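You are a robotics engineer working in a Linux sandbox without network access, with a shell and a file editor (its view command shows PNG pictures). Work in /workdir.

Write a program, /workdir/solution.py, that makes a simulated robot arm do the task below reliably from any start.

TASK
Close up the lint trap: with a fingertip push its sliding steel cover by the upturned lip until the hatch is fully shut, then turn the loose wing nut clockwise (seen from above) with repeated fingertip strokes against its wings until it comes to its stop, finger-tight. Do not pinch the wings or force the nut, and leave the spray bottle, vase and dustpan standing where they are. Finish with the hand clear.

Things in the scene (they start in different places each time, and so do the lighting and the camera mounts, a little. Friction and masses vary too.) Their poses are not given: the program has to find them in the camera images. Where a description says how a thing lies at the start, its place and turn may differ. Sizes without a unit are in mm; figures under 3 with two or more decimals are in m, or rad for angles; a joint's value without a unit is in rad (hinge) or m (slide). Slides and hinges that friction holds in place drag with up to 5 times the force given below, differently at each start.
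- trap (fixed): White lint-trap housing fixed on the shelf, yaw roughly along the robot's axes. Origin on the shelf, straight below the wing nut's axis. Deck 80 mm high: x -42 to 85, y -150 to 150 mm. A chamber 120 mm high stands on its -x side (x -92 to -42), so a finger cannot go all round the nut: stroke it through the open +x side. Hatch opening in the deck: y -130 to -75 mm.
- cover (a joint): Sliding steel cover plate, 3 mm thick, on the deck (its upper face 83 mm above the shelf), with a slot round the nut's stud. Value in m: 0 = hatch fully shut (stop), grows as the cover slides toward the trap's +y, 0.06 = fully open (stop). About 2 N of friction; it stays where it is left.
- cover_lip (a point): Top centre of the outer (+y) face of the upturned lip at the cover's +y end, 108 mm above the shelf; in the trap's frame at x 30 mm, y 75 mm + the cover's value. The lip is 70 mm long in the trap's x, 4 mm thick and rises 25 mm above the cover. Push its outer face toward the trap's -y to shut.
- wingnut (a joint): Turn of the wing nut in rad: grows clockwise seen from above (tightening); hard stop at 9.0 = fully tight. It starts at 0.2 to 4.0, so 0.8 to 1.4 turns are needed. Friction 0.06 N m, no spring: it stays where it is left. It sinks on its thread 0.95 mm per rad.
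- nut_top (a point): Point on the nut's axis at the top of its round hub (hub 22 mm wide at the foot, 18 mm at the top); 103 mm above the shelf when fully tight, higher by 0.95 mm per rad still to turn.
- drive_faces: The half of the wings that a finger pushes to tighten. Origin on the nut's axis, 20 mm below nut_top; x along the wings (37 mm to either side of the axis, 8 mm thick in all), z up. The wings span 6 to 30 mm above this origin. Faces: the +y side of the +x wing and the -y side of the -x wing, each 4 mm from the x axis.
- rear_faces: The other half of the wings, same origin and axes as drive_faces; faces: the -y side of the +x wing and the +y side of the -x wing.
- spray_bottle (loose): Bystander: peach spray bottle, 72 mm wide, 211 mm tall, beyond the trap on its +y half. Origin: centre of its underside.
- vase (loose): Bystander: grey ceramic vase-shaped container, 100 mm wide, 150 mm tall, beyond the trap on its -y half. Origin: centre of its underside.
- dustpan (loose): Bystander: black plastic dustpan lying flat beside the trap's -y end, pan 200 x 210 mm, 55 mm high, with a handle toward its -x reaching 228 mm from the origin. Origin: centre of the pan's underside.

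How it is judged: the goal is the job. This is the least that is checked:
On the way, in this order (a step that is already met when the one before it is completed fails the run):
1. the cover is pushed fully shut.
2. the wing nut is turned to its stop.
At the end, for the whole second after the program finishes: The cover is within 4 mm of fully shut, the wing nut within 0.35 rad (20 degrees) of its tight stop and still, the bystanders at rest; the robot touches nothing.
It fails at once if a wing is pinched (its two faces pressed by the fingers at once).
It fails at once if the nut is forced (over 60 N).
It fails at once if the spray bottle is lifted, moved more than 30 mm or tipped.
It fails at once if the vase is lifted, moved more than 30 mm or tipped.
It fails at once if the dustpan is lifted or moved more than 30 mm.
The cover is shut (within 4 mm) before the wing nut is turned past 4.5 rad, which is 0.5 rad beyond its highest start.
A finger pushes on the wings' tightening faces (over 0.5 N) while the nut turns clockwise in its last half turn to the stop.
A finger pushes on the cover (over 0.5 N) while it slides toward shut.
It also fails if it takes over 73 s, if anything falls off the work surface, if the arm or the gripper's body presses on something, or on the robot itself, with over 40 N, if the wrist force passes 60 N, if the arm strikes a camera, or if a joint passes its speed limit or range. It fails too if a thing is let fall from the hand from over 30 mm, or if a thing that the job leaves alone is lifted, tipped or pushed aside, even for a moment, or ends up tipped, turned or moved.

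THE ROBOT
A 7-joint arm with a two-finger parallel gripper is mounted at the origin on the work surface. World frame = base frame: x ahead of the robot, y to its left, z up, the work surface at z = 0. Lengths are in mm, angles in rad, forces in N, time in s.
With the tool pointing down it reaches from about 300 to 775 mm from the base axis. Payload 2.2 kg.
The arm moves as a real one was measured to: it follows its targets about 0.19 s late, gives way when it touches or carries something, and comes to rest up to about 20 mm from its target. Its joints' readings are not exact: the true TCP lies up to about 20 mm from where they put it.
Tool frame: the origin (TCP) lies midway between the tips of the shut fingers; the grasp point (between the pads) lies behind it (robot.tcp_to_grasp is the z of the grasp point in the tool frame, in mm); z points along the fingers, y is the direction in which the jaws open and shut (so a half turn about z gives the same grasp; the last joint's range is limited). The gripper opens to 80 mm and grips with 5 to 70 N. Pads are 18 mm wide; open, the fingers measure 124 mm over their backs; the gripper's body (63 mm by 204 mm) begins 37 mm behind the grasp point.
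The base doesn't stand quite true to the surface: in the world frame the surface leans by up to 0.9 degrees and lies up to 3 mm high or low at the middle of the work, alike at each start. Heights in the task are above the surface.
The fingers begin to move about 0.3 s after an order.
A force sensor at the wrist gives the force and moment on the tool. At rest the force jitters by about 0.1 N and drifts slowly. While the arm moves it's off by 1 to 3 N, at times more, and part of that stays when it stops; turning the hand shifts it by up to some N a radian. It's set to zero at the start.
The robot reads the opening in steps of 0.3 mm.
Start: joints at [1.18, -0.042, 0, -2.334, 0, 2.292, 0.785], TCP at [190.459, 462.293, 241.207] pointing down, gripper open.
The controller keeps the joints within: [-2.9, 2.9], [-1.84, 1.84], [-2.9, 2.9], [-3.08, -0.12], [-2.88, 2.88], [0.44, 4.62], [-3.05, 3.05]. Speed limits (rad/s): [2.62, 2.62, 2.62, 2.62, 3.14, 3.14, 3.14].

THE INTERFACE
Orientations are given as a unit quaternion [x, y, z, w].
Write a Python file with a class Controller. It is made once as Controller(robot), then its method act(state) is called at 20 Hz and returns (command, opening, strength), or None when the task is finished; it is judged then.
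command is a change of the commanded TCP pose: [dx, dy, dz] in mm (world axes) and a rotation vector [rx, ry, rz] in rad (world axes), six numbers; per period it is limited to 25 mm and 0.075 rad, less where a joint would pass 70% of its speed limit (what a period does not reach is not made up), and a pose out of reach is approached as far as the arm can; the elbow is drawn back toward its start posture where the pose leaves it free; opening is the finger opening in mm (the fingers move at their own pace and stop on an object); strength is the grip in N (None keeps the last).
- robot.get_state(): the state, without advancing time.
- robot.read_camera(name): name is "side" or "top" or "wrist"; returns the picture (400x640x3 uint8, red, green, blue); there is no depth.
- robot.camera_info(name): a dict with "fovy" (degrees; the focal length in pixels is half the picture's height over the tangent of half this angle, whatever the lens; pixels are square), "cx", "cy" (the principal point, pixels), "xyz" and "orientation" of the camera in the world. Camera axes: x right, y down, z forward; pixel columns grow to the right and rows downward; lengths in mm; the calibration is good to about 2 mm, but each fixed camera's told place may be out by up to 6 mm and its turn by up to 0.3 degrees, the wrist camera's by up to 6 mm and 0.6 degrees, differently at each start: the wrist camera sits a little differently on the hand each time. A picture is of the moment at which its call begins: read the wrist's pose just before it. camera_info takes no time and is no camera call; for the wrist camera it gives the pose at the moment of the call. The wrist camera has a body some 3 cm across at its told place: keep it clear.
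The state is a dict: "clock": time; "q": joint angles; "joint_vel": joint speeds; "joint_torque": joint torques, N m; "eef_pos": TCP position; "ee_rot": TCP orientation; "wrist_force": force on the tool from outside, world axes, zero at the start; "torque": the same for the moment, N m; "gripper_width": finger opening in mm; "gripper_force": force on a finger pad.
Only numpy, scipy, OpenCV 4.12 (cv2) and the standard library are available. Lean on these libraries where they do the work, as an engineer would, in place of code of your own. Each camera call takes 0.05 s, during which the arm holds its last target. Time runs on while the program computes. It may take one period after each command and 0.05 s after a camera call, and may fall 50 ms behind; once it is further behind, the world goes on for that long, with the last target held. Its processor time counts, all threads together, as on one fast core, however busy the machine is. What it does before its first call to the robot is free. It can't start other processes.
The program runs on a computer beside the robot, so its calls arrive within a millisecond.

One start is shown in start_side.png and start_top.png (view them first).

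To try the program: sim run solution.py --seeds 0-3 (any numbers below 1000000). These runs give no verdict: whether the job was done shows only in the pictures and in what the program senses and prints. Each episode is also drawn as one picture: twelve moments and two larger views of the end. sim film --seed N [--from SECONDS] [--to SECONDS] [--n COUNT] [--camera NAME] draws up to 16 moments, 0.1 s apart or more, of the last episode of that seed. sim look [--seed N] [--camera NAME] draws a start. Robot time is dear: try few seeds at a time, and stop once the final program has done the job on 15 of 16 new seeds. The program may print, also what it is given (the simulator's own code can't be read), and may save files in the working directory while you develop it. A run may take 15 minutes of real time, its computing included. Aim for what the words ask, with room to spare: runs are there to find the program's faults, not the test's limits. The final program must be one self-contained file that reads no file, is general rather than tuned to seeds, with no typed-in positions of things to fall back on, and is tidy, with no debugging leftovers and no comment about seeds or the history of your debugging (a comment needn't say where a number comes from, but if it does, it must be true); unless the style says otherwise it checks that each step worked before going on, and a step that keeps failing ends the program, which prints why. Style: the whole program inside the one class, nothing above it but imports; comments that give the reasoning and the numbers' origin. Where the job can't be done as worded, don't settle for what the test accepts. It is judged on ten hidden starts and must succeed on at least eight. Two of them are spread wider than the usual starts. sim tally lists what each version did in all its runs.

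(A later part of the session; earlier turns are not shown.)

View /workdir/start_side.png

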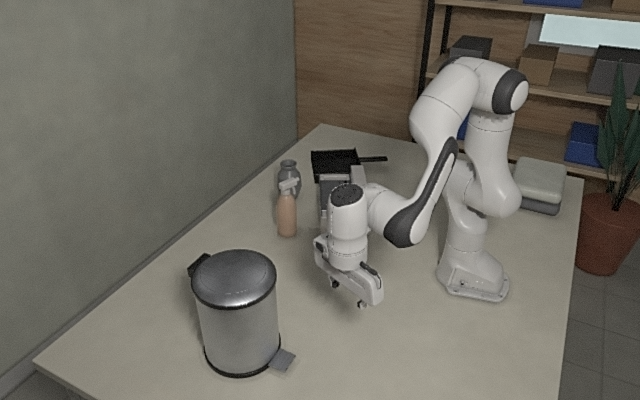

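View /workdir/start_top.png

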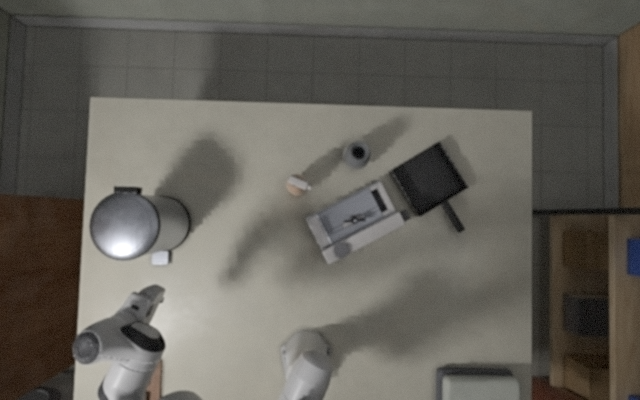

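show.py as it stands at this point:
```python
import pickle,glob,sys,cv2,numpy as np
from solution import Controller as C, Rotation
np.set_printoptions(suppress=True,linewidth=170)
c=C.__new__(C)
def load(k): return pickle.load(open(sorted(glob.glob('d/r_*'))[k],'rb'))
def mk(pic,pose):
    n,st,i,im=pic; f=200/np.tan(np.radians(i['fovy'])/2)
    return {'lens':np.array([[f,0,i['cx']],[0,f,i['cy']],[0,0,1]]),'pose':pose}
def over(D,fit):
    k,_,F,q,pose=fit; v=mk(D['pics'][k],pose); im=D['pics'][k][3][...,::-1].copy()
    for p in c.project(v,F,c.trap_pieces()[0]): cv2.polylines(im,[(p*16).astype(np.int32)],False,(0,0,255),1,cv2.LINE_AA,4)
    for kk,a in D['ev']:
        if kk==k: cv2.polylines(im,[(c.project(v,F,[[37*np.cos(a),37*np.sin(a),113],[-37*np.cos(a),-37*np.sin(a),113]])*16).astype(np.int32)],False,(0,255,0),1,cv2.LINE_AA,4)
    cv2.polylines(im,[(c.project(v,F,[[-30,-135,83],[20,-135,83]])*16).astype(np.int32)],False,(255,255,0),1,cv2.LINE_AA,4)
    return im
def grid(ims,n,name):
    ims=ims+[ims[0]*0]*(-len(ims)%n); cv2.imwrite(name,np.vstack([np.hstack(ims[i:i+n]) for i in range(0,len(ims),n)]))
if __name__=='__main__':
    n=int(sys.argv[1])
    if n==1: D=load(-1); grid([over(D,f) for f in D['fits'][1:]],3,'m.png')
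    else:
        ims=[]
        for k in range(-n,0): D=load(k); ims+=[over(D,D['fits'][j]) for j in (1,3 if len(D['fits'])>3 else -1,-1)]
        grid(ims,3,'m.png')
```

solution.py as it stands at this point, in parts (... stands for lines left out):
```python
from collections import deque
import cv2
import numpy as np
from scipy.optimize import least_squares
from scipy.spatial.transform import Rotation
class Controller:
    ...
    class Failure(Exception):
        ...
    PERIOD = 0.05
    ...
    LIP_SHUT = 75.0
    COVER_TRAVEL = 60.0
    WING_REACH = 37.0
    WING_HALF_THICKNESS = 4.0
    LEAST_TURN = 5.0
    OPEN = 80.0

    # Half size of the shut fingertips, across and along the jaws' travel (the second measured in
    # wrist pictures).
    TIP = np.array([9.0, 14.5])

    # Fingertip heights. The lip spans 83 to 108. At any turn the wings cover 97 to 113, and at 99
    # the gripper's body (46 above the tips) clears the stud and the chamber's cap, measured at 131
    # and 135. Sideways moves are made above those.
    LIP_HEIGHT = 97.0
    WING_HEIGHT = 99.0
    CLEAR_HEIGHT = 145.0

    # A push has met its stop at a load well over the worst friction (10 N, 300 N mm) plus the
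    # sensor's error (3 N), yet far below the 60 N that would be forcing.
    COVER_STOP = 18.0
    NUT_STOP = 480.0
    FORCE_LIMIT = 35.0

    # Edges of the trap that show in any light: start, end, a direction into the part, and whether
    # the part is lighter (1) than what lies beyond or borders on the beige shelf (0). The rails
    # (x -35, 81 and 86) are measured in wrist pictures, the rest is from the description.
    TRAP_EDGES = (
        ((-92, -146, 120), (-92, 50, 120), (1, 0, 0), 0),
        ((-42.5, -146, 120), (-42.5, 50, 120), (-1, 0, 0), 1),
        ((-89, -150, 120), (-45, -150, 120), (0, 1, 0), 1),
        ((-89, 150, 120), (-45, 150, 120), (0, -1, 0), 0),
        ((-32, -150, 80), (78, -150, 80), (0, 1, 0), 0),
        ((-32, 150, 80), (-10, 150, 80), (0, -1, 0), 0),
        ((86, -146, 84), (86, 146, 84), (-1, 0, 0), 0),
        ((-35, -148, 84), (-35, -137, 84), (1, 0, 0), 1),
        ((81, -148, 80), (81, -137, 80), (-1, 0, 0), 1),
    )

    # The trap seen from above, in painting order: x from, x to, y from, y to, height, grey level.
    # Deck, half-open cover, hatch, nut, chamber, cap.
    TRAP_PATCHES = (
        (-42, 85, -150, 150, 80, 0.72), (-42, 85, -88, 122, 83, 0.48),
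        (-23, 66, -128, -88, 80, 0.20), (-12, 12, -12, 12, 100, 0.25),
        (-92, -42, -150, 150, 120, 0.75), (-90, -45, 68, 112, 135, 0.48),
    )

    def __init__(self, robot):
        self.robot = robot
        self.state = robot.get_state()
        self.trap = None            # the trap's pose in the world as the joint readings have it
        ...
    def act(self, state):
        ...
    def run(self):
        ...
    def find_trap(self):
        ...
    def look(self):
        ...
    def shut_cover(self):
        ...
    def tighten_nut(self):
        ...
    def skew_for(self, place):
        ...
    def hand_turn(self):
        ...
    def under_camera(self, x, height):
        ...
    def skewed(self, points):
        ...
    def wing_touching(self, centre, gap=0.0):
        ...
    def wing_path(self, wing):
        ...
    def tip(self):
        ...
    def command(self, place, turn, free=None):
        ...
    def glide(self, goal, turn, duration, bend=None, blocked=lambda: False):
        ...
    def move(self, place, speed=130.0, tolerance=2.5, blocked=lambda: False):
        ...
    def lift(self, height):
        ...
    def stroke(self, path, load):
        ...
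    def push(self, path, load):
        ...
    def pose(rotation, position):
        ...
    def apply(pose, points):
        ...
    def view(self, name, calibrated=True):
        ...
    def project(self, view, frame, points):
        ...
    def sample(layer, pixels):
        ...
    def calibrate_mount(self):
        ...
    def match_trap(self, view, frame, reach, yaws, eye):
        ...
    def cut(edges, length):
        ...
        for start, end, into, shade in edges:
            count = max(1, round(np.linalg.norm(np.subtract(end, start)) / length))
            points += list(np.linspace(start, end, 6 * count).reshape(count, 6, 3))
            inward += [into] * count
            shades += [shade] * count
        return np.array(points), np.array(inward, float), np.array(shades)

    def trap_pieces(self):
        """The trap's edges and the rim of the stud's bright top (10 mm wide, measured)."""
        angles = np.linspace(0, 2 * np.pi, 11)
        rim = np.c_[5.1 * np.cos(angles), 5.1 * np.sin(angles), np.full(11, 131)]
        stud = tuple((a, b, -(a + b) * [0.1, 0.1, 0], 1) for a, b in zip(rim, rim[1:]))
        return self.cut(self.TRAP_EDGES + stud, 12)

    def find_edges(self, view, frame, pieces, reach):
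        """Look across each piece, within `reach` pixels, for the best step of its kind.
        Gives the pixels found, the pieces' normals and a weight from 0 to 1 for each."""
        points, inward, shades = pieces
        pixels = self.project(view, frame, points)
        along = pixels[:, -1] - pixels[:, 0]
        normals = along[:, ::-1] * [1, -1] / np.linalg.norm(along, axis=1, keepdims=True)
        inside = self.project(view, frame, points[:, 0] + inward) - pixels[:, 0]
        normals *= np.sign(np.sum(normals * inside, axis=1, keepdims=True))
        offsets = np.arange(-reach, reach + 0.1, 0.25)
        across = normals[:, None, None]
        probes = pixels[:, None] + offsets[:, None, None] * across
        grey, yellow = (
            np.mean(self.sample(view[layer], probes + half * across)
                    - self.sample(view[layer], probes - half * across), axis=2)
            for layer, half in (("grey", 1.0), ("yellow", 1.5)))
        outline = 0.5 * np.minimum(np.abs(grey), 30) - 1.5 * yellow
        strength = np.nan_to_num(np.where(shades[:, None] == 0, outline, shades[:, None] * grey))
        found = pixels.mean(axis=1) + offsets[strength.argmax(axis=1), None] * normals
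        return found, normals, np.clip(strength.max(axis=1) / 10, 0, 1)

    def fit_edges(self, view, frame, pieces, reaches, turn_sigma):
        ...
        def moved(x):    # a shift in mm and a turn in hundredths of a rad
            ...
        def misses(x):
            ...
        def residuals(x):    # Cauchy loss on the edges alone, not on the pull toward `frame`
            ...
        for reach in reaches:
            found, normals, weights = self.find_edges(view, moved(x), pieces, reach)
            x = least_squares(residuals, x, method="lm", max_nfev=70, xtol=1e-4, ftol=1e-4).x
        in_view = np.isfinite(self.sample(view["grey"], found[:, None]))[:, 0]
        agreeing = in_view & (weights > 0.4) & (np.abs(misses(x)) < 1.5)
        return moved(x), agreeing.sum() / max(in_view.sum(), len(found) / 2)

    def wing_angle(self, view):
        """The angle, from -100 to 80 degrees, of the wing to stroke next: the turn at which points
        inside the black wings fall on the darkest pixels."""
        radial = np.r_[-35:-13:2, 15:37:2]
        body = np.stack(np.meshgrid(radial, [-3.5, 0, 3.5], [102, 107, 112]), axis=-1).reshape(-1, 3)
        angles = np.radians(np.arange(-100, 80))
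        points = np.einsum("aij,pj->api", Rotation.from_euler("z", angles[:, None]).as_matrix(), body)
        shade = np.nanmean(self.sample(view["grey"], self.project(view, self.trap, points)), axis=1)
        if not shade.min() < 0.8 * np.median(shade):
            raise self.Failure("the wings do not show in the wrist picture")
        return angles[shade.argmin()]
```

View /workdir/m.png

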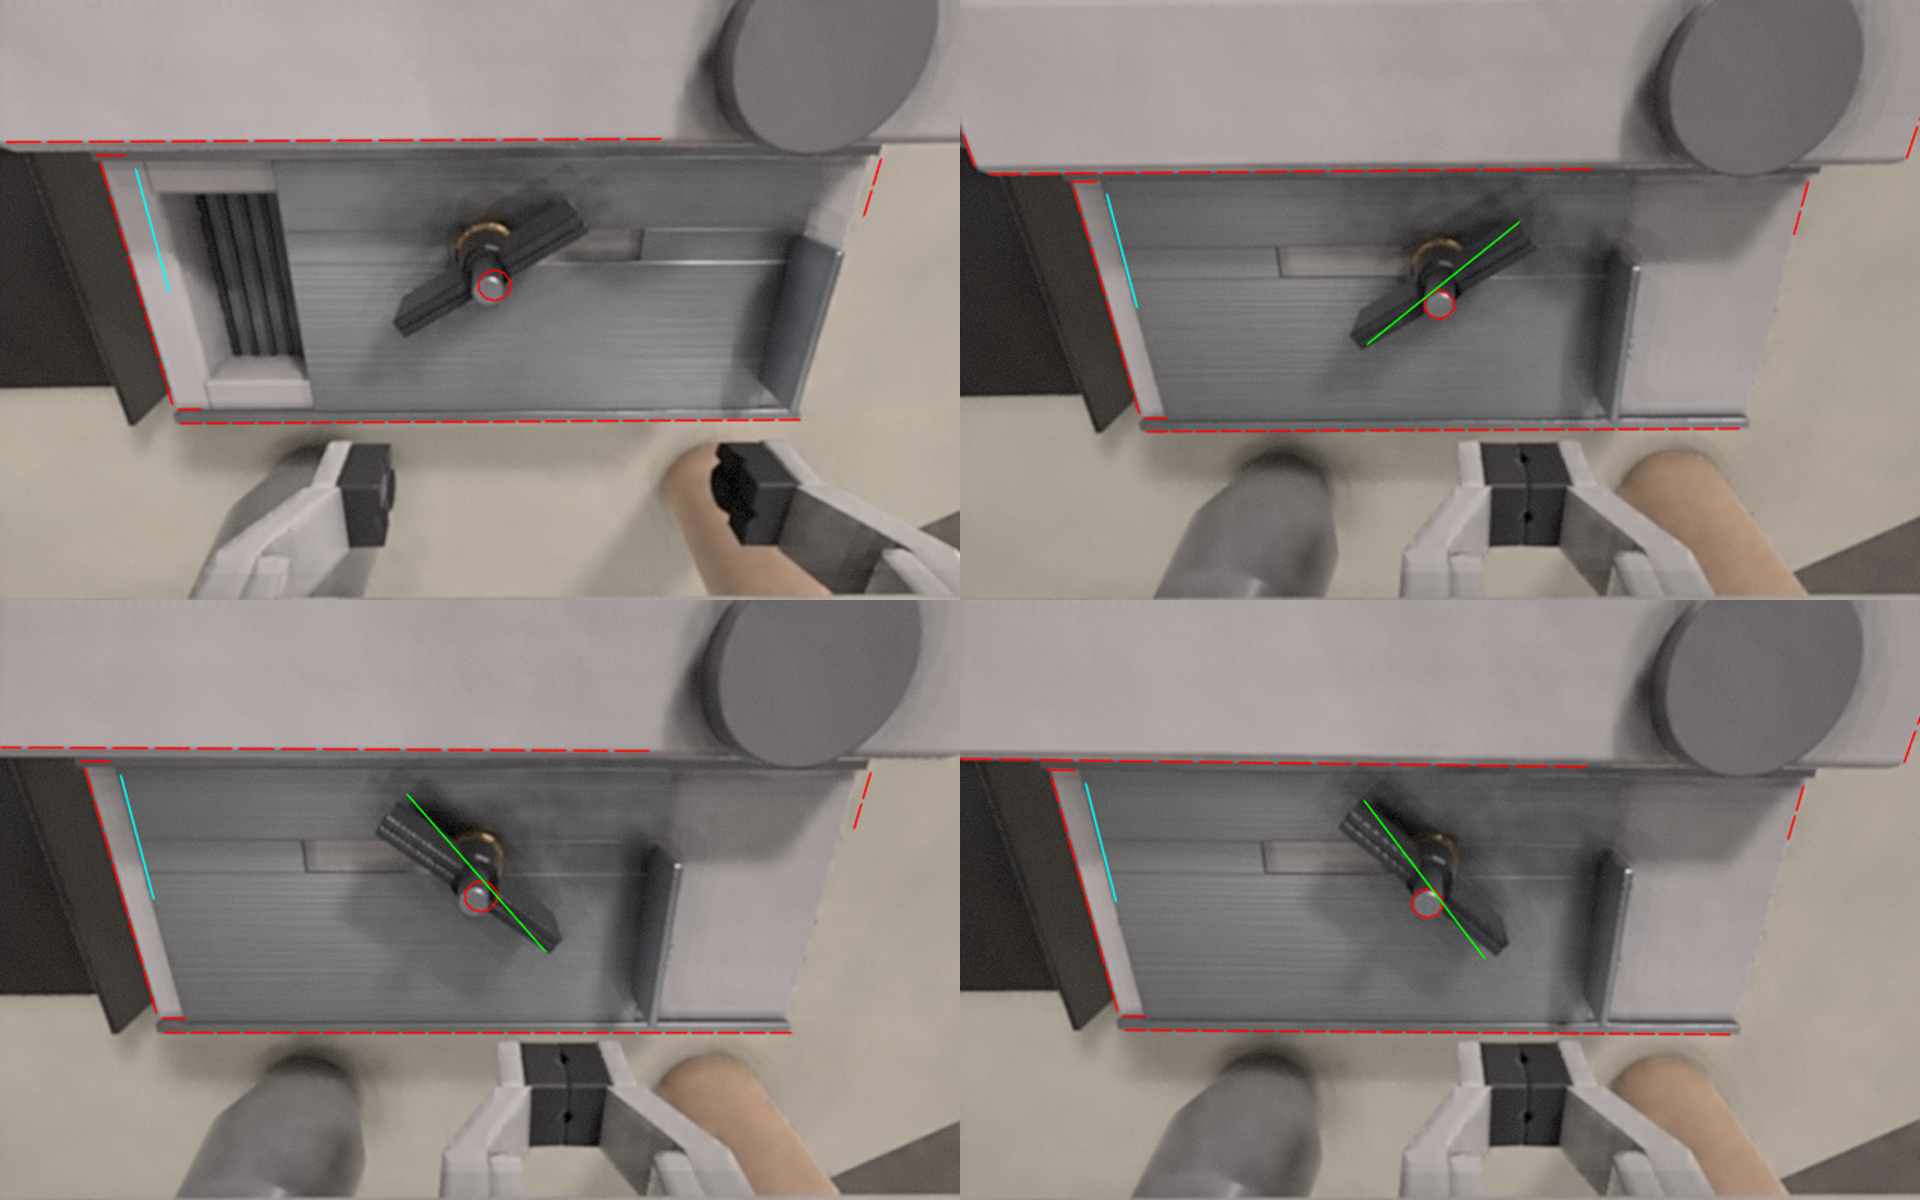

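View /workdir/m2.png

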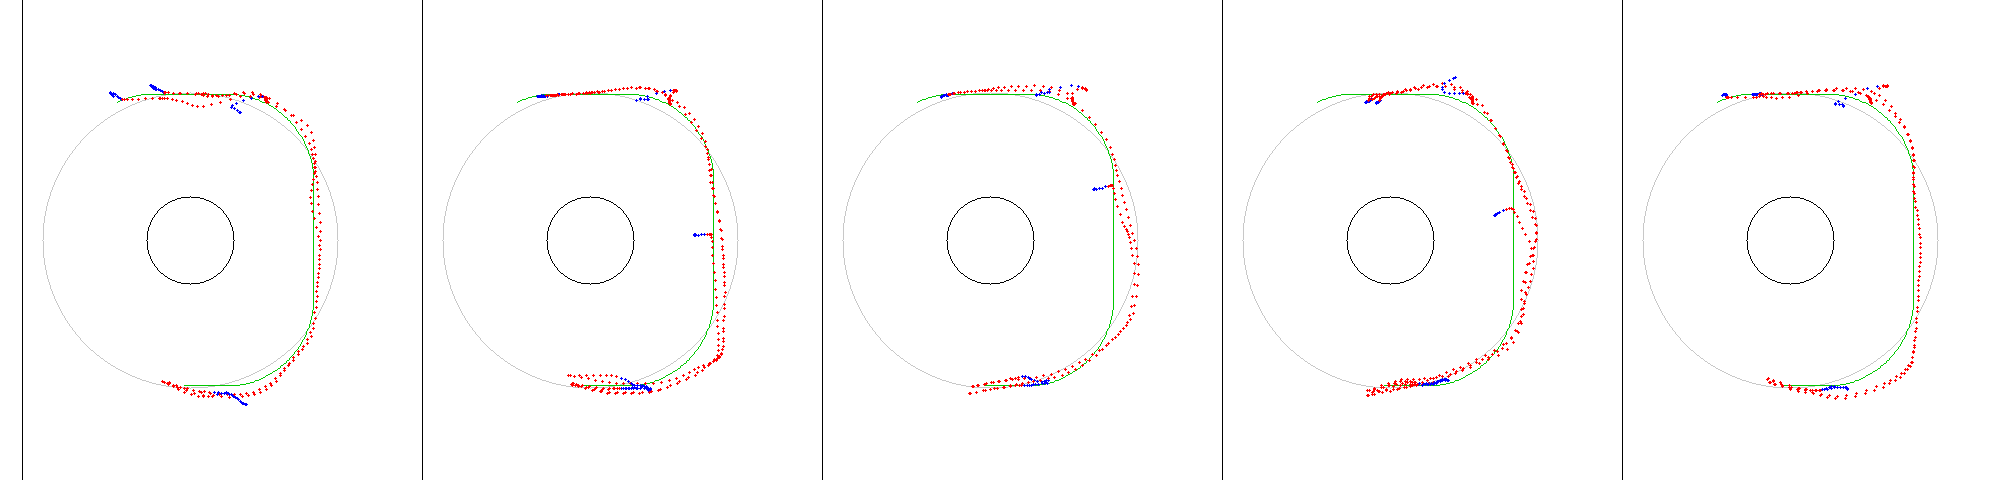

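```bash
cd /workdir; cat > cap.py <<'E'
from show import *
from scipy.optimize import least_squares
def full(pic,pose):
    v=mk(pic,pose); rgb=cv2.GaussianBlur(pic[3].astype(np.float32),(0,0),.8)
    v.update(grey=rgb.mean(2),yellow=rgb[...,:2].mean(2)-rgb[...,2]); return v
if __name__=='__main__':
  def rim(x):
    a=np.radians(np.linspace(0,180,13)); p=np.c_[x[0]+x[2]*np.cos(a),x[1]+x[2]*np.sin(a),np.full(13,x[3])]
    return c.cut([(u,w,(np.r_[x[:2],x[3]]-u)*.05,-1) for u,w in zip(p,p[1:])],12)
  V=[]
  for k in range(-6,0):
    D=load(k)
    for j,_,F,q,pose in D['fits'][1:]:
        if q>.85: V.append((full(D['pics'][j],pose),F))
  x=np.array([-68,90,23,135.])
  for reach in (8,4,3):
    O=[c.find_edges(v,F,rim(x),reach) for v,F in V]
    def r(x):
        m=rim(x)[0].mean(1); return np.concatenate([w*((c.project(v,F,m)-f)*n).sum(1) for (v,F),(f,n,w) in zip(V,O)])
    s=least_squares(r,x,loss='cauchy',max_nfev=30);x=s.x;print(x,np.median(np.abs(s.fun[s.fun!=0])))
E
OMP_NUM_THREADS=1 timeout 300 python3 cap.py
```

```text
Traceback (most recent call last):
  File "/workdir/cap.py", line 20, in <module>
    s=least_squares(r,x,loss='cauchy',max_nfev=30);x=s.x;print(x,np.median(np.abs(s.fun[s.fun!=0])))
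  File "/workdir/cap.py", line 19, in r
    m=rim(x)[0].mean(1); return np.concatenate([w*((c.project(v,F,m)-f)*n).sum(1) for (v,F),(f,n,w) in zip(V,O)])
                                                    ~~~~~~~~~~~~~~~~^~
ValueError: operands could not be broadcast together with shapes (48,2) (12,2)
```

```bash
cd /workdir; sed -i 's/zip(p,p\[1:\])\],12)/zip(p,p[1:])],1000)/; s/loss=.cauchy.,max_nfev=30/loss="soft_l1",max_nfev=30,method="dogbox"/; s/s=least_squares(r,x,/x0=x.copy();s=least_squares(r,x,bounds=(x0-8,x0+8),/' cap.py; OMP_NUM_THREADS=1 timeout 300 python3 cap.py
```

```text
[-67.4634978   91.07764181  25.9012985  133.16449564] 0.6160291574444252
[-67.4192588   90.45120472  26.22801095 133.46032976] 0.6703144602847617
[-67.42642967  90.42900931  26.20615185 133.51283279] 0.5521708744048965
```

```bash
cd /workdir; python3 - <<'E'
s=open('solution.py').read()
def rep(a,b):
    global s
    assert s.count(a)==1,a
    s=s.replace(a,b)
a=s.index("    def trap_pieces"); b=s.index("    def find_edges")
s=s[:a]+'''    def trap_pieces(self):
        """The trap's straight edges, the rim of the stud's bright top and the +y rim of the dark
        cap on the chamber (both circles measured in wrist pictures)."""
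        edges = list(self.TRAP_EDGES)
        for centre, radius, degrees, shade in (((0, 0, 131), 5.1, range(0, 361, 36), 1),
                                               ((-67.4, 90.4, 133.5), 26.2, range(15, 166, 15), -1)):
            angles = np.radians(degrees)
            rays = np.c_[np.cos(angles), np.sin(angles), np.zeros(len(angles))]
            edges += [(centre + radius * a, centre + radius * b, -a - b, shade)
                      for a, b in zip(rays, rays[1:])]
        return self.cut(edges, 12)

'''+s[b:]
a=s.index("    def wing_angle")
s=s[:a]+'''    def wing_angle(self, view):
        """The angle, from -100 to 80 degrees, of the wing to stroke next.

        For every turn and height of the nut, the picture is tested for a sharp step from dark to
        light along the wings' outline. Their shadows are as dark as they are, but have soft edges.
        """
        angles = np.radians(np.arange(-100, 80))
        turns = Rotation.from_euler("z", angles[:, None]).as_matrix()
        level = np.log(view["grey"] + 10)
        scores = []
        for top in (113, 115, 117, 119, 121):
            sections = np.array([[[radius, side, z] for side in (-4, 4) for z in (top - 23, top - 1)]
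                                 for radius in np.r_[-35:-15:2, 17:37:2]])
            pixels = self.project(view, self.trap, np.einsum("aij,rcj->arci", turns, sections))
            along = pixels[:, -1, 1] - pixels[:, 0, 1]
            across = (along[:, ::-1] * [1, -1] / np.linalg.norm(along, axis=1, keepdims=True))[:, None]
            steps = []
            for outward in (across, -across):
                outermost = np.sum(pixels * outward[:, None], axis=3).argmax(axis=2)
                outline = np.take_along_axis(pixels, outermost[..., None, None], axis=2)[:, :, 0]
                steps.append(self.sample(level, outline + 1.5 * outward)
                             - self.sample(level, outline - 1.5 * outward))
            scores.append(np.clip(np.nan_to_num(steps), -0.3, 0.3).mean(axis=(0, 2)))
        scores = np.max(scores, axis=0)
        self.SC=scores
        if scores.max() < 0.05:
            raise self.Failure("the wings do not show in the wrist picture")
        return angles[scores.argmax()]
'''
rep("""at 131
    # and 135.""","""at 131
    # and 134.""")
rep("68, 112, 135, 0.48","68, 112, 134, 0.48")
open('solution.py','w').write(s)
E
cat > t3.py <<'E'
from cap import *
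import time
rng=np.random.default_rng(0); ims=[]
for k in range(-int(sys.argv[1]),0):
    D=load(k); print('run',k)
    for n,(j,f0,F0,q0,pose) in enumerate(D['fits'][1:]):
        v=full(D['pics'][j],pose); R=[]
        for t in range(4):
            if n==0:
                g=F0@c.pose(Rotation.from_rotvec(rng.uniform(-1,1,3)*[.04,.04,.07]),rng.uniform(-1,1,3)*[30,30,12]); g=g@c.pose(Rotation.identity(),np.linalg.inv(g[:3,:3])@(F0[:3,2]-g[:3,2])*100)
                sc,g=c.match_trap(v,g,60,np.radians(np.arange(-8,9,2)),(np.linalg.inv(g)@pose)[:3,3]) if t else (0,f0)
            else: g=f0@c.pose(Rotation.identity(),rng.uniform(-1,1,3)*5*(t>0))
            F,q=c.fit_edges(v,g,c.trap_pieces(),(14,8,4,2.5),.05 if n==0 else .003); R.append([*c.apply(F,[0,0,100]),q])
            if t==0: c.trap=F
        R=np.array(R); t=time.process_time()
        a=c.wing_angle(v); S=c.SC; d=np.abs((np.arange(180)-S.argmax()+90)%180-90)
        print(R[0].round(2),'spread',np.ptp(R[:,:3],axis=0).round(1),'qmin',R[:,3].min().round(2),'wing',round(np.degrees(a)),S.max().round(2),S[d>15].max().round(2),round(time.process_time()-t,2))
        if n:
            D['ev']=[(j,a)]; im=over(D,(j,0,c.trap,0,pose)); p=c.project(v,c.trap,[0,0,110]).astype(int); ims.append(cv2.getRectSubPix(im,(220,190),(float(p[0]),float(p[1]))))
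grid(ims,9,'m.png')
E
OMP_NUM_THREADS=1 timeout 900 python3 t3.py 6
```

View /workdir/m.png

```text
run -6
[438.18  -8.38 104.71   0.92] spread [0. 0. 0.] qmin 0.92 wing -29 0.16 0.05 0.03
[437.42  -5.27 104.75   0.96] spread [0.  0.1 0. ] qmin 0.96 wing -30 0.18 0.05 0.03
[437.42  -5.69 105.1    0.99] spread [0. 0. 0.] qmin 0.99 wing -30 0.17 0.03 0.03
[437.45  -5.61 105.16   0.99] spread [0.1 0.  0.1] qmin 0.97 wing 52 0.16 0.04 0.03
[437.49  -5.61 105.15   0.94] spread [0. 0. 0.] qmin 0.94 wing 54 0.16 0.04 0.03
[437.6   -5.58 105.03   0.96] spread [0. 0. 0.] qmin 0.94 wing 16 0.11 0.11 0.03
run -5
[457.24  66.08 106.67   0.82] spread [0.1 0.1 0. ] qmin 0.82 wing 77 0.24 0.04 0.03
[456.05  68.24 105.97   0.87] spread [0.  0.1 0. ] qmin 0.87 wing 76 0.23 0.04 0.03
[455.99  67.63 106.86   0.86] spread [0. 0. 0.] qmin 0.85 wing 76 0.29 0.03 0.03
[456.07  67.25 106.93   0.86] spread [0.1 0.  0.1] qmin 0.86 wing 51 0.27 0.07 0.03
[455.96  67.3  106.95   0.9 ] spread [0. 0. 0.] qmin 0.87 wing 49 0.25 0.09 0.04
[455.96  67.51 106.88   0.85] spread [0.1 0.  0. ] qmin 0.85 wing -83 0.08 0.08 0.03
run -4
[566.91 192.81 109.36   0.77] spread [0.  0.  0.1] qmin 0.76 wing -61 0.24 0.07 0.03
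[565.29 195.66 109.78   0.85] spread [0.  0.  0.1] qmin 0.85 wing -61 0.27 0.08 0.03
[565.46 195.41 110.14   0.89] spread [0. 0. 0.] qmin 0.89 wing -62 0.3 0.06 0.03
[565.63 195.24 110.     0.91] spread [0.  0.1 0. ] qmin 0.91 wing 48 0.26 0.08 0.03
[565.55 195.28 110.     0.88] spread [0. 0. 0.] qmin 0.88 wing 53 0.27 0.08 0.05
[565.55 195.35 109.96   0.88] spread [0. 0. 0.] qmin 0.87 wing 53 0.17 0.09 0.06
[565.51 195.34 110.11   0.86] spread [0.  0.  0.1] qmin 0.86 wing 28 0.18 0.08 0.06
run -3
[600.02 190.51 109.88   0.94] spread [0. 0. 0.] qmin 0.94 wing -37 0.25 0.06 0.06
[599.64 192.7  109.54   0.84] spread [0. 0. 0.] qmin 0.84 wing -38 0.29 0.06 0.06
[599.67 192.46 109.93   0.89] spread [0. 0. 0.] qmin 0.89 wing -37 0.29 0.03 0.03
[599.8  192.35 109.79   0.83] spread [0. 0. 0.] qmin 0.83 wing 54 0.15 0.05 0.03
[599.73 192.51 109.94   0.8 ] spread [0. 0. 0.] qmin 0.8 wing 56 0.16 0.06 0.03
[599.7  192.62 109.88   0.86] spread [0. 0. 0.] qmin 0.84 wing 24 0.2 0.05 0.03
run -2
[528.62 -87.81 105.93   0.91] spread [0.  0.  0.1] qmin 0.91 wing -57 0.19 0.04 0.06
[527.39 -83.67 107.58   0.74] spread [0.1 0.2 0.1] qmin 0.72 wing -56 0.17 0.05 0.03
[529.07 -86.11 105.83   0.96] spread [0. 0. 0.] qmin 0.96 wing -56 0.16 0.06 0.03
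[527.56 -83.72 108.04   0.67] spread [1.6 2.3 2.5] qmin 0.67 wing 50 0.19 0.08 0.03
[529.17 -86.04 105.84   0.96] spread [0.  0.  0.1] qmin 0.94 wing 44 0.13 0.1 0.03
[529.25 -85.89 105.69   0.94] spread [0. 0. 0.] qmin 0.93 wing 51 0.1 0.09 0.03
[529.2  -85.91 105.58   0.97] spread [0. 0. 0.] qmin 0.97 wing 18 0.13 0.06 0.03
run -1
[ 638.84 -103.06  108.33    0.92] spread [0. 0. 0.] qmin 0.91 wing 75 0.22 0.06 0.03
[ 638.62 -100.07  108.87    0.94] spread [0. 0. 0.] qmin 0.94 wing 74 0.2 0.05 0.03
[ 638.92 -100.84  109.09    0.94] spread [0. 0. 0.] qmin 0.93 wing 74 0.22 0.04 0.03
[ 638.9  -100.99  109.      0.96] spread [1.5 5.9 7.5] qmin 0.74 wing 51 0.19 0.03 0.03
[ 638.93 -101.    108.9     0.96] spread [0. 0. 0.] qmin 0.94 wing 51 0.19 0.03 0.03
[ 638.88 -100.96  109.04    0.94] spread [0.  0.1 0. ] qmin 0.94 wing 33 0.11 0.11 0.03
```

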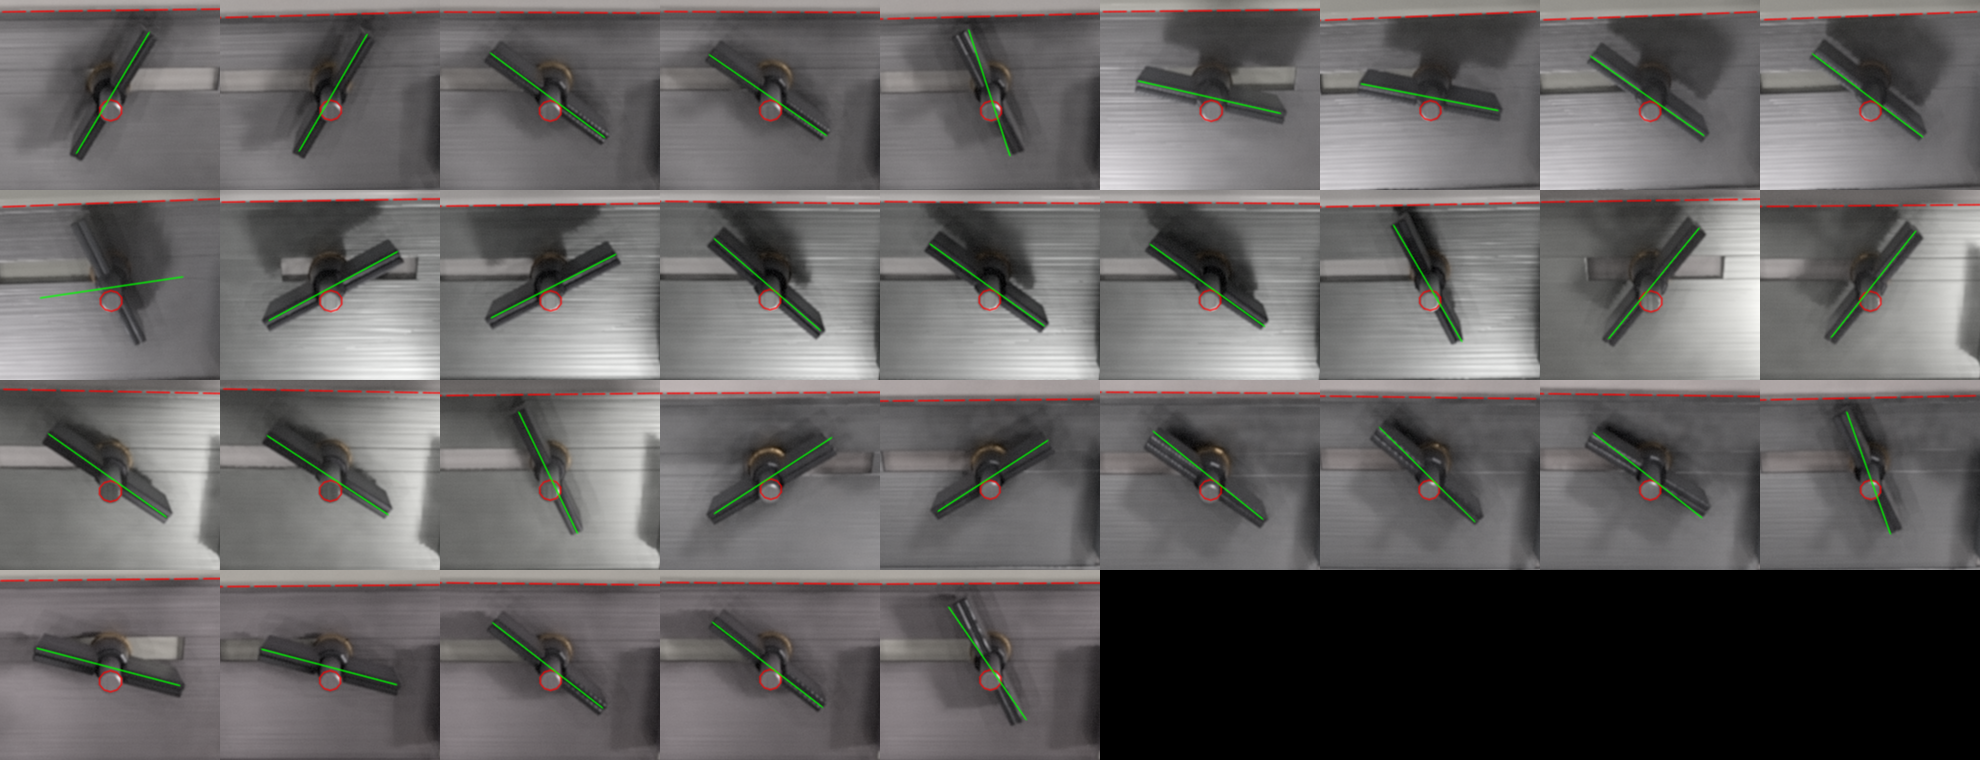

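```bash
cd /workdir; cat > t4.py <<'E'
from cap import *
D=load(-2)
for j,f0,F0,q0,pose in D['fits'][1:]:
    v=full(D['pics'][j],pose); st=D['pics'][j][1]
    print('cam',(np.linalg.inv(F0)@pose)[:3,3].round(1),np.abs(st['joint_vel']).max().round(3))
    for sg,re in ((.003,(14,8,4,2.5)),(.01,(14,8,4,2.5)),(.05,(14,8,4,2.5)),(.003,(14,8,8,6,4,4,2.5))):
        F,q=c.fit_edges(v,f0,c.trap_pieces(),re,sg); print('  ',sg,c.apply(F,[0,0,100]).round(1),Rotation.from_matrix(F[:3,:3]).as_euler('xyz').round(3),round(q,2))
ims=[]
for k,n in ((-2,2),(-2,4),(-5,-1),(-1,-1),(-6,-1),(-2,5)):
    D=load(k);j,f0,F0,q0,pose=D['fits'][n];v=full(D['pics'][j],pose)
    F,q=c.fit_edges(v,f0,c.trap_pieces(),(14,8,4,2.5),.003)
    im=cv2.resize(D['pics'][j][3][...,::-1],None,fx=3,fy=3,interpolation=cv2.INTER_CUBIC)
    if len(ims)<2:
        f,nn,w=c.find_edges(v,F,c.trap_pieces(),10)
        for p in c.project(v,F,c.trap_pieces()[0]): cv2.polylines(im,[((p*3+1)*16).astype(np.int32)],False,(0,0,255),1,cv2.LINE_AA,4)
        for p,ww in zip(f,w): cv2.circle(im,tuple((p*3+1).astype(int)),int(1+3*ww),(0,255,0),-1)
        ims.append(im[:900])
    else:
        a=np.radians(24 if n==-1 else 55); T=F@c.pose(Rotation.from_euler('z',a),[0,0,0])
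        for z in (113,90):
          for sy in (-4,4):
            for r in (-37,-25,25,37): cv2.circle(im,tuple((c.project(v,T,[r,sy,z+(0 if n==-1 else 3)])*3+1).astype(int)),2,(0,0,255) if z>100 else (0,255,255),-1)
        p=c.project(v,F,[0,0,110])*3; ims.append(cv2.getRectSubPix(im,(480,520),(p[0],p[1])))
cv2.imwrite('m.png',np.vstack([ims[1],np.hstack(ims[2:])]))
E
OMP_NUM_THREADS=1 timeout 900 python3 t4.py
```

View /workdir/m.png

```text
cam [-70.6  12.8 343.5] 0.098
   0.003 [527.8 -87.7 105.6] [-0.002 -0.004 -0.633] 0.63
   0.01 [528.6 -87.9 106. ] [-0.001 -0.035 -0.638] 0.89
   0.05 [528.6 -87.8 105.9] [-0.002 -0.039 -0.639] 0.91
   0.003 [527.8 -87.7 105.5] [-0.001 -0.004 -0.634] 0.63
cam [-53.4  -4.1 272.9] 0.05
   0.003 [527.4 -83.7 107.6] [ 0.    -0.043 -0.637] 0.74
   0.01 [527.2 -84.4 106.6] [ 0.    -0.051 -0.636] 0.77
   0.05 [527.2 -84.4 106.4] [-0.    -0.052 -0.636] 0.75
   0.003 [527.4 -83.6 107.7] [ 0.    -0.043 -0.636] 0.72
cam [-61.6   2.1 281.6] 0.036
   0.003 [529.1 -86.1 105.8] [-0.001 -0.037 -0.636] 0.96
   0.01 [529.  -86.1 105.9] [-0.    -0.036 -0.635] 0.96
   0.05 [529.  -86.1 105.9] [-0.    -0.036 -0.635] 0.96
   0.003 [529.1 -86.1 105.8] [-0.001 -0.037 -0.636] 0.96
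cam [-54.1  -1.  270.6] 0.04
   0.003 [527.6 -83.7 108. ] [-0.    -0.041 -0.636] 0.67
   0.01 [527.6 -84.3 106.5] [-0.003 -0.052 -0.637] 0.71
   0.05 [527.8 -84.5 105.8] [-0.005 -0.056 -0.638] 0.77
   0.003 [527.6 -83.6 108.1] [-0.001 -0.041 -0.636] 0.67
cam [-59.2   3.2 277.6] 0.041
   0.003 [529.2 -86.  105.8] [-0.003 -0.037 -0.636] 0.96
   0.01 [529.2 -86.  105.8] [-0.004 -0.037 -0.636] 0.94
   0.05 [529.2 -86.  105.8] [-0.004 -0.037 -0.636] 0.96
   0.003 [529.2 -86.1 105.8] [-0.003 -0.037 -0.636] 0.94
cam [-56.4   1.2 274.2] 0.043
   0.003 [529.2 -85.9 105.7] [-0.003 -0.037 -0.635] 0.94
   0.01 [529.2 -85.9 105.7] [-0.002 -0.037 -0.635] 0.94
   0.05 [529.2 -85.9 105.7] [-0.002 -0.038 -0.635] 0.94
   0.003 [529.3 -85.9 105.7] [-0.003 -0.037 -0.635] 0.94
cam [-58.9  -0.9 278.5] 0.042
   0.003 [529.2 -85.9 105.6] [-0.003 -0.037 -0.636] 0.97
   0.01 [529.2 -85.9 105.6] [-0.003 -0.037 -0.636] 0.97
   0.05 [529.2 -85.9 105.6] [-0.003 -0.037 -0.636] 0.97
   0.003 [529.2 -85.9 105.6] [-0.003 -0.037 -0.636] 0.97
```

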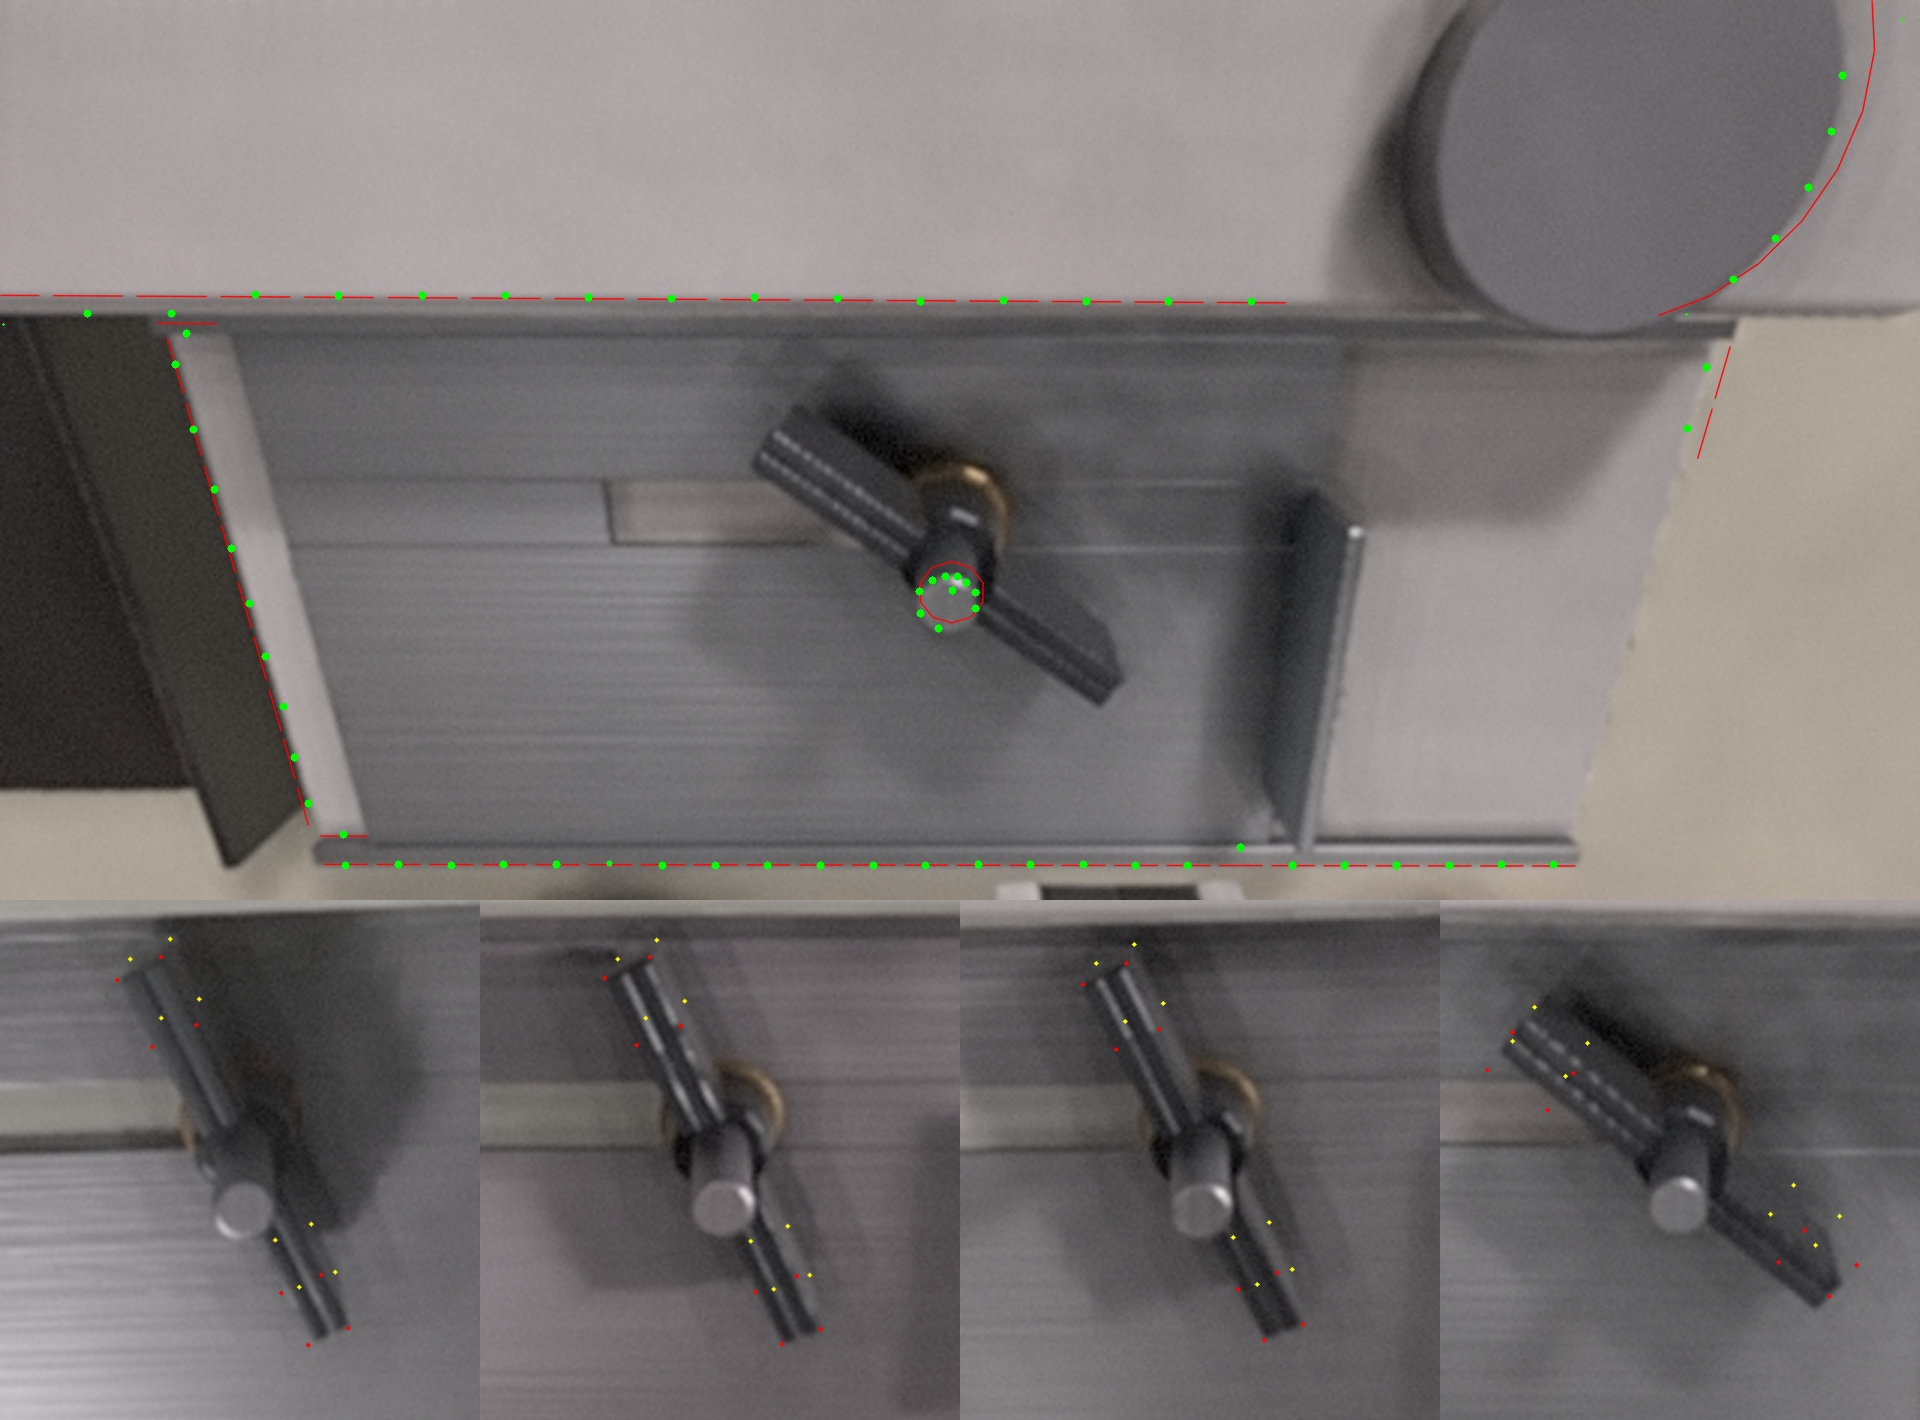

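```bash
cd /workdir; python3 - <<'E'
s=open('solution.py').read()
def rep(a,b):
    global s
    assert s.count(a)==1,a
    s=s.replace(a,b)
rep("((-32, 150, 80), (-10, 150, 80)","((-32, 150, 80), (78, 150, 80)")
rep("""        ((-42.5, -146, 120), (-42.5, 50, 120), (-1, 0, 0), 1),
""","""        ((-42.5, -140, 120), (-42.5, -110, 120), (-1, 0, 0), 1),
        ((-42.5, 25, 120), (-42.5, 55, 120), (-1, 0, 0), 1),
""")
rep("for side in (-4, 4) for z in (top - 23, top - 1)]","for sg in (-1, 1) for side,z in ((sg*self.W[0],top - self.W[1]), (sg*self.W[2],top - 1))]")
s=s.replace("1.5 * outward","self.W[3] * outward").replace("-0.3, 0.3)","-self.W[4], self.W[4])")
open('sol_t.py','w').write(s)
E
cat > t5.py <<'E'
from cap import *
import sol_t,itertools
c2=sol_t.Controller.__new__(sol_t.Controller); V=[]
for k in range(-6,0):
    D=load(k)
    for n,(j,f0,F0,q0,pose) in enumerate(D['fits'][1:]):
        v=full(D['pics'][j],pose);F,q=c2.fit_edges(v,f0,c2.trap_pieces(),(14,8,4,2.5),.05 if n==0 else .003); print(k,c.apply(F,[0,0,100]).round(1),Rotation.from_matrix(F[:3,:3]).as_euler('xyz').round(3),round(q,2))
        if n: V.append((v,F,n==len(D['fits'])-2))
out=[]
for W in itertools.product((3,3.7),(15,19,23),(2.6,3.2),(1.5,2.5),(.15,.3)):
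    c2.W=W;M=[];E=[];B=[]
    for v,F,last in V:
        c2.trap=F
        try:a=c2.wing_angle(v)
        except Exception: a=0
        S=c2.SC;d=np.abs((np.arange(180)-S.argmax()+90)%180-90);M.append(S.max()/S[d>15].max());B.append(S.max())
        if last:E.append(round(np.degrees(a)))
    out.append((round(min(M),2),round(np.median(M),2),round(min(B),2),W,E))
for o in sorted(out)[::-1][:15]:print(*o)
E
OMP_NUM_THREADS=1 timeout 900 python3 t5.py
```

```text
-6 [438.2  -8.4 104.7] [-0.009 -0.043 -0.203] 0.91
-6 [437.5  -5.2 104.7] [-0.008 -0.043 -0.2  ] 0.92
-6 [437.5  -5.7 105. ] [-0.01  -0.043 -0.2  ] 0.98
-6 [437.6  -5.7 105. ] [-0.01  -0.043 -0.199] 0.97
-6 [437.6  -5.6 105.1] [-0.01  -0.043 -0.199] 0.97
-6 [437.7  -5.7 105. ] [-0.011 -0.043 -0.2  ] 0.98
-5 [458.5  66.9 105.4] [-0.032 -0.026  0.696] 0.8
-5 [456.1  68.5 106. ] [-0.03  -0.035  0.698] 0.89
-5 [456.3  67.8 106.6] [-0.031 -0.033  0.698] 0.87
-5 [456.4  67.3 106.6] [-0.03  -0.033  0.699] 0.88
-5 [456.4  67.3 106.5] [-0.03  -0.034  0.699] 0.88
-5 [456.3  67.6 106.4] [-0.03  -0.035  0.7  ] 0.86
-4 [567.  192.9 109.3] [-0.022 -0.044  0.251] 0.77
-4 [565.5 195.8 109.8] [-0.021 -0.044  0.251] 0.85
-4 [565.8 195.5 109.9] [-0.021 -0.045  0.252] 0.83
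-4 [565.8 195.3 109.9] [-0.021 -0.046  0.253] 0.91
-4 [565.6 195.3 109.9] [-0.021 -0.047  0.252] 0.85
-4 [565.7 195.4 109.8] [-0.021 -0.047  0.253] 0.86
-4 [565.7 195.3 110. ] [-0.021 -0.047  0.253] 0.86
-3 [599.9 190.5 109.8] [-0.006 -0.041  0.06 ] 0.87
-3 [600.1 192.6 109.1] [-0.003 -0.042  0.061] 0.85
-3 [600.2 192.3 109.2] [-0.003 -0.041  0.061] 0.88
-3 [599.9 192.3 109.7] [-0.002 -0.043  0.063] 0.75
-3 [599.9 192.4 109.6] [-0.002 -0.043  0.062] 0.72
-3 [599.8 192.6 109.7] [-0.002 -0.043  0.062] 0.78
-2 [528.7 -87.9 105.6] [-0.005 -0.039 -0.64 ] 0.96
-2 [528.9 -85.6 105.7] [-0.001 -0.036 -0.635] 0.95
-2 [529.  -86.1 105.8] [-0.002 -0.037 -0.637] 0.96
-2 [529.2 -85.9 105.4] [-0.003 -0.036 -0.636] 0.97
-2 [529.2 -86.1 105.8] [-0.004 -0.037 -0.636] 0.96
-2 [529.3 -86.  105.6] [-0.004 -0.037 -0.636] 0.94
-2 [529.3 -85.9 105.5] [-0.004 -0.037 -0.636] 0.97
-1 [ 638.8 -103.   108.4] [-0.023 -0.042 -0.108] 0.88
-1 [638.4 -99.9 109.2] [-0.022 -0.041 -0.107] 0.93
-1 [ 638.9 -100.8  109.2] [-0.022 -0.042 -0.106] 0.91
-1 [ 638.8 -100.9  109.2] [-0.023 -0.04  -0.106] 0.92
-1 [ 638.8 -100.9  109.2] [-0.022 -0.039 -0.106] 0.95
-1 [ 638.8 -100.8  109.3] [-0.022 -0.038 -0.106] 0.94
1.36 2.65 0.13 (3.7, 15, 2.6, 2.5, 0.3) [19, 24, 25, 25, 25, 19]
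1.32 2.84 0.14 (3, 19, 2.6, 2.5, 0.3) [25, 24, 25, 25, 25, 25]
1.31 2.33 0.07 (3, 23, 2.6, 2.5, 0.15) [18, 24, 25, 28, 25, 18]
1.3 2.78 0.12 (3.7, 15, 3.2, 1.5, 0.3) [24, 25, 26, 25, 24, 18]
1.28 2.48 0.12 (3, 15, 2.6, 2.5, 0.3) [26, 24, 25, 28, 26, 25]
1.26 3.61 0.12 (3.7, 23, 2.6, 1.5, 0.3) [19, 26, 27, 25, 20, 19]
1.26 2.24 0.07 (3, 23, 3.2, 2.5, 0.15) [18, 24, 25, 26, 25, 23]
1.25 2.16 0.07 (3.7, 19, 3.2, 2.5, 0.15) [18, 25, 28, 26, 20, 18]
1.19 2.89 0.13 (3, 23, 2.6, 2.5, 0.3) [19, 24, 25, 25, 25, 19]
1.19 2.55 0.12 (3, 15, 3.2, 1.5, 0.3) [26, 25, 25, 25, 25, 25]
1.18 2.31 0.07 (3.7, 19, 2.6, 2.5, 0.15) [19, 24, 28, 28, 22, 18]
1.17 2.93 0.13 (3.7, 19, 2.6, 2.5, 0.3) [19, 24, 28, 26, 21, 19]
1.16 2.09 0.07 (3, 15, 3.2, 2.5, 0.15) [26, 30, 24, 26, 26, 25]
1.15 2.39 0.07 (3, 19, 3.2, 2.5, 0.15) [26, 24, 25, 25, 26, 25]
1.15 2.27 0.08 (3.7, 15, 2.6, 2.5, 0.15) [25, 24, 25, 25, 26, 18]
```

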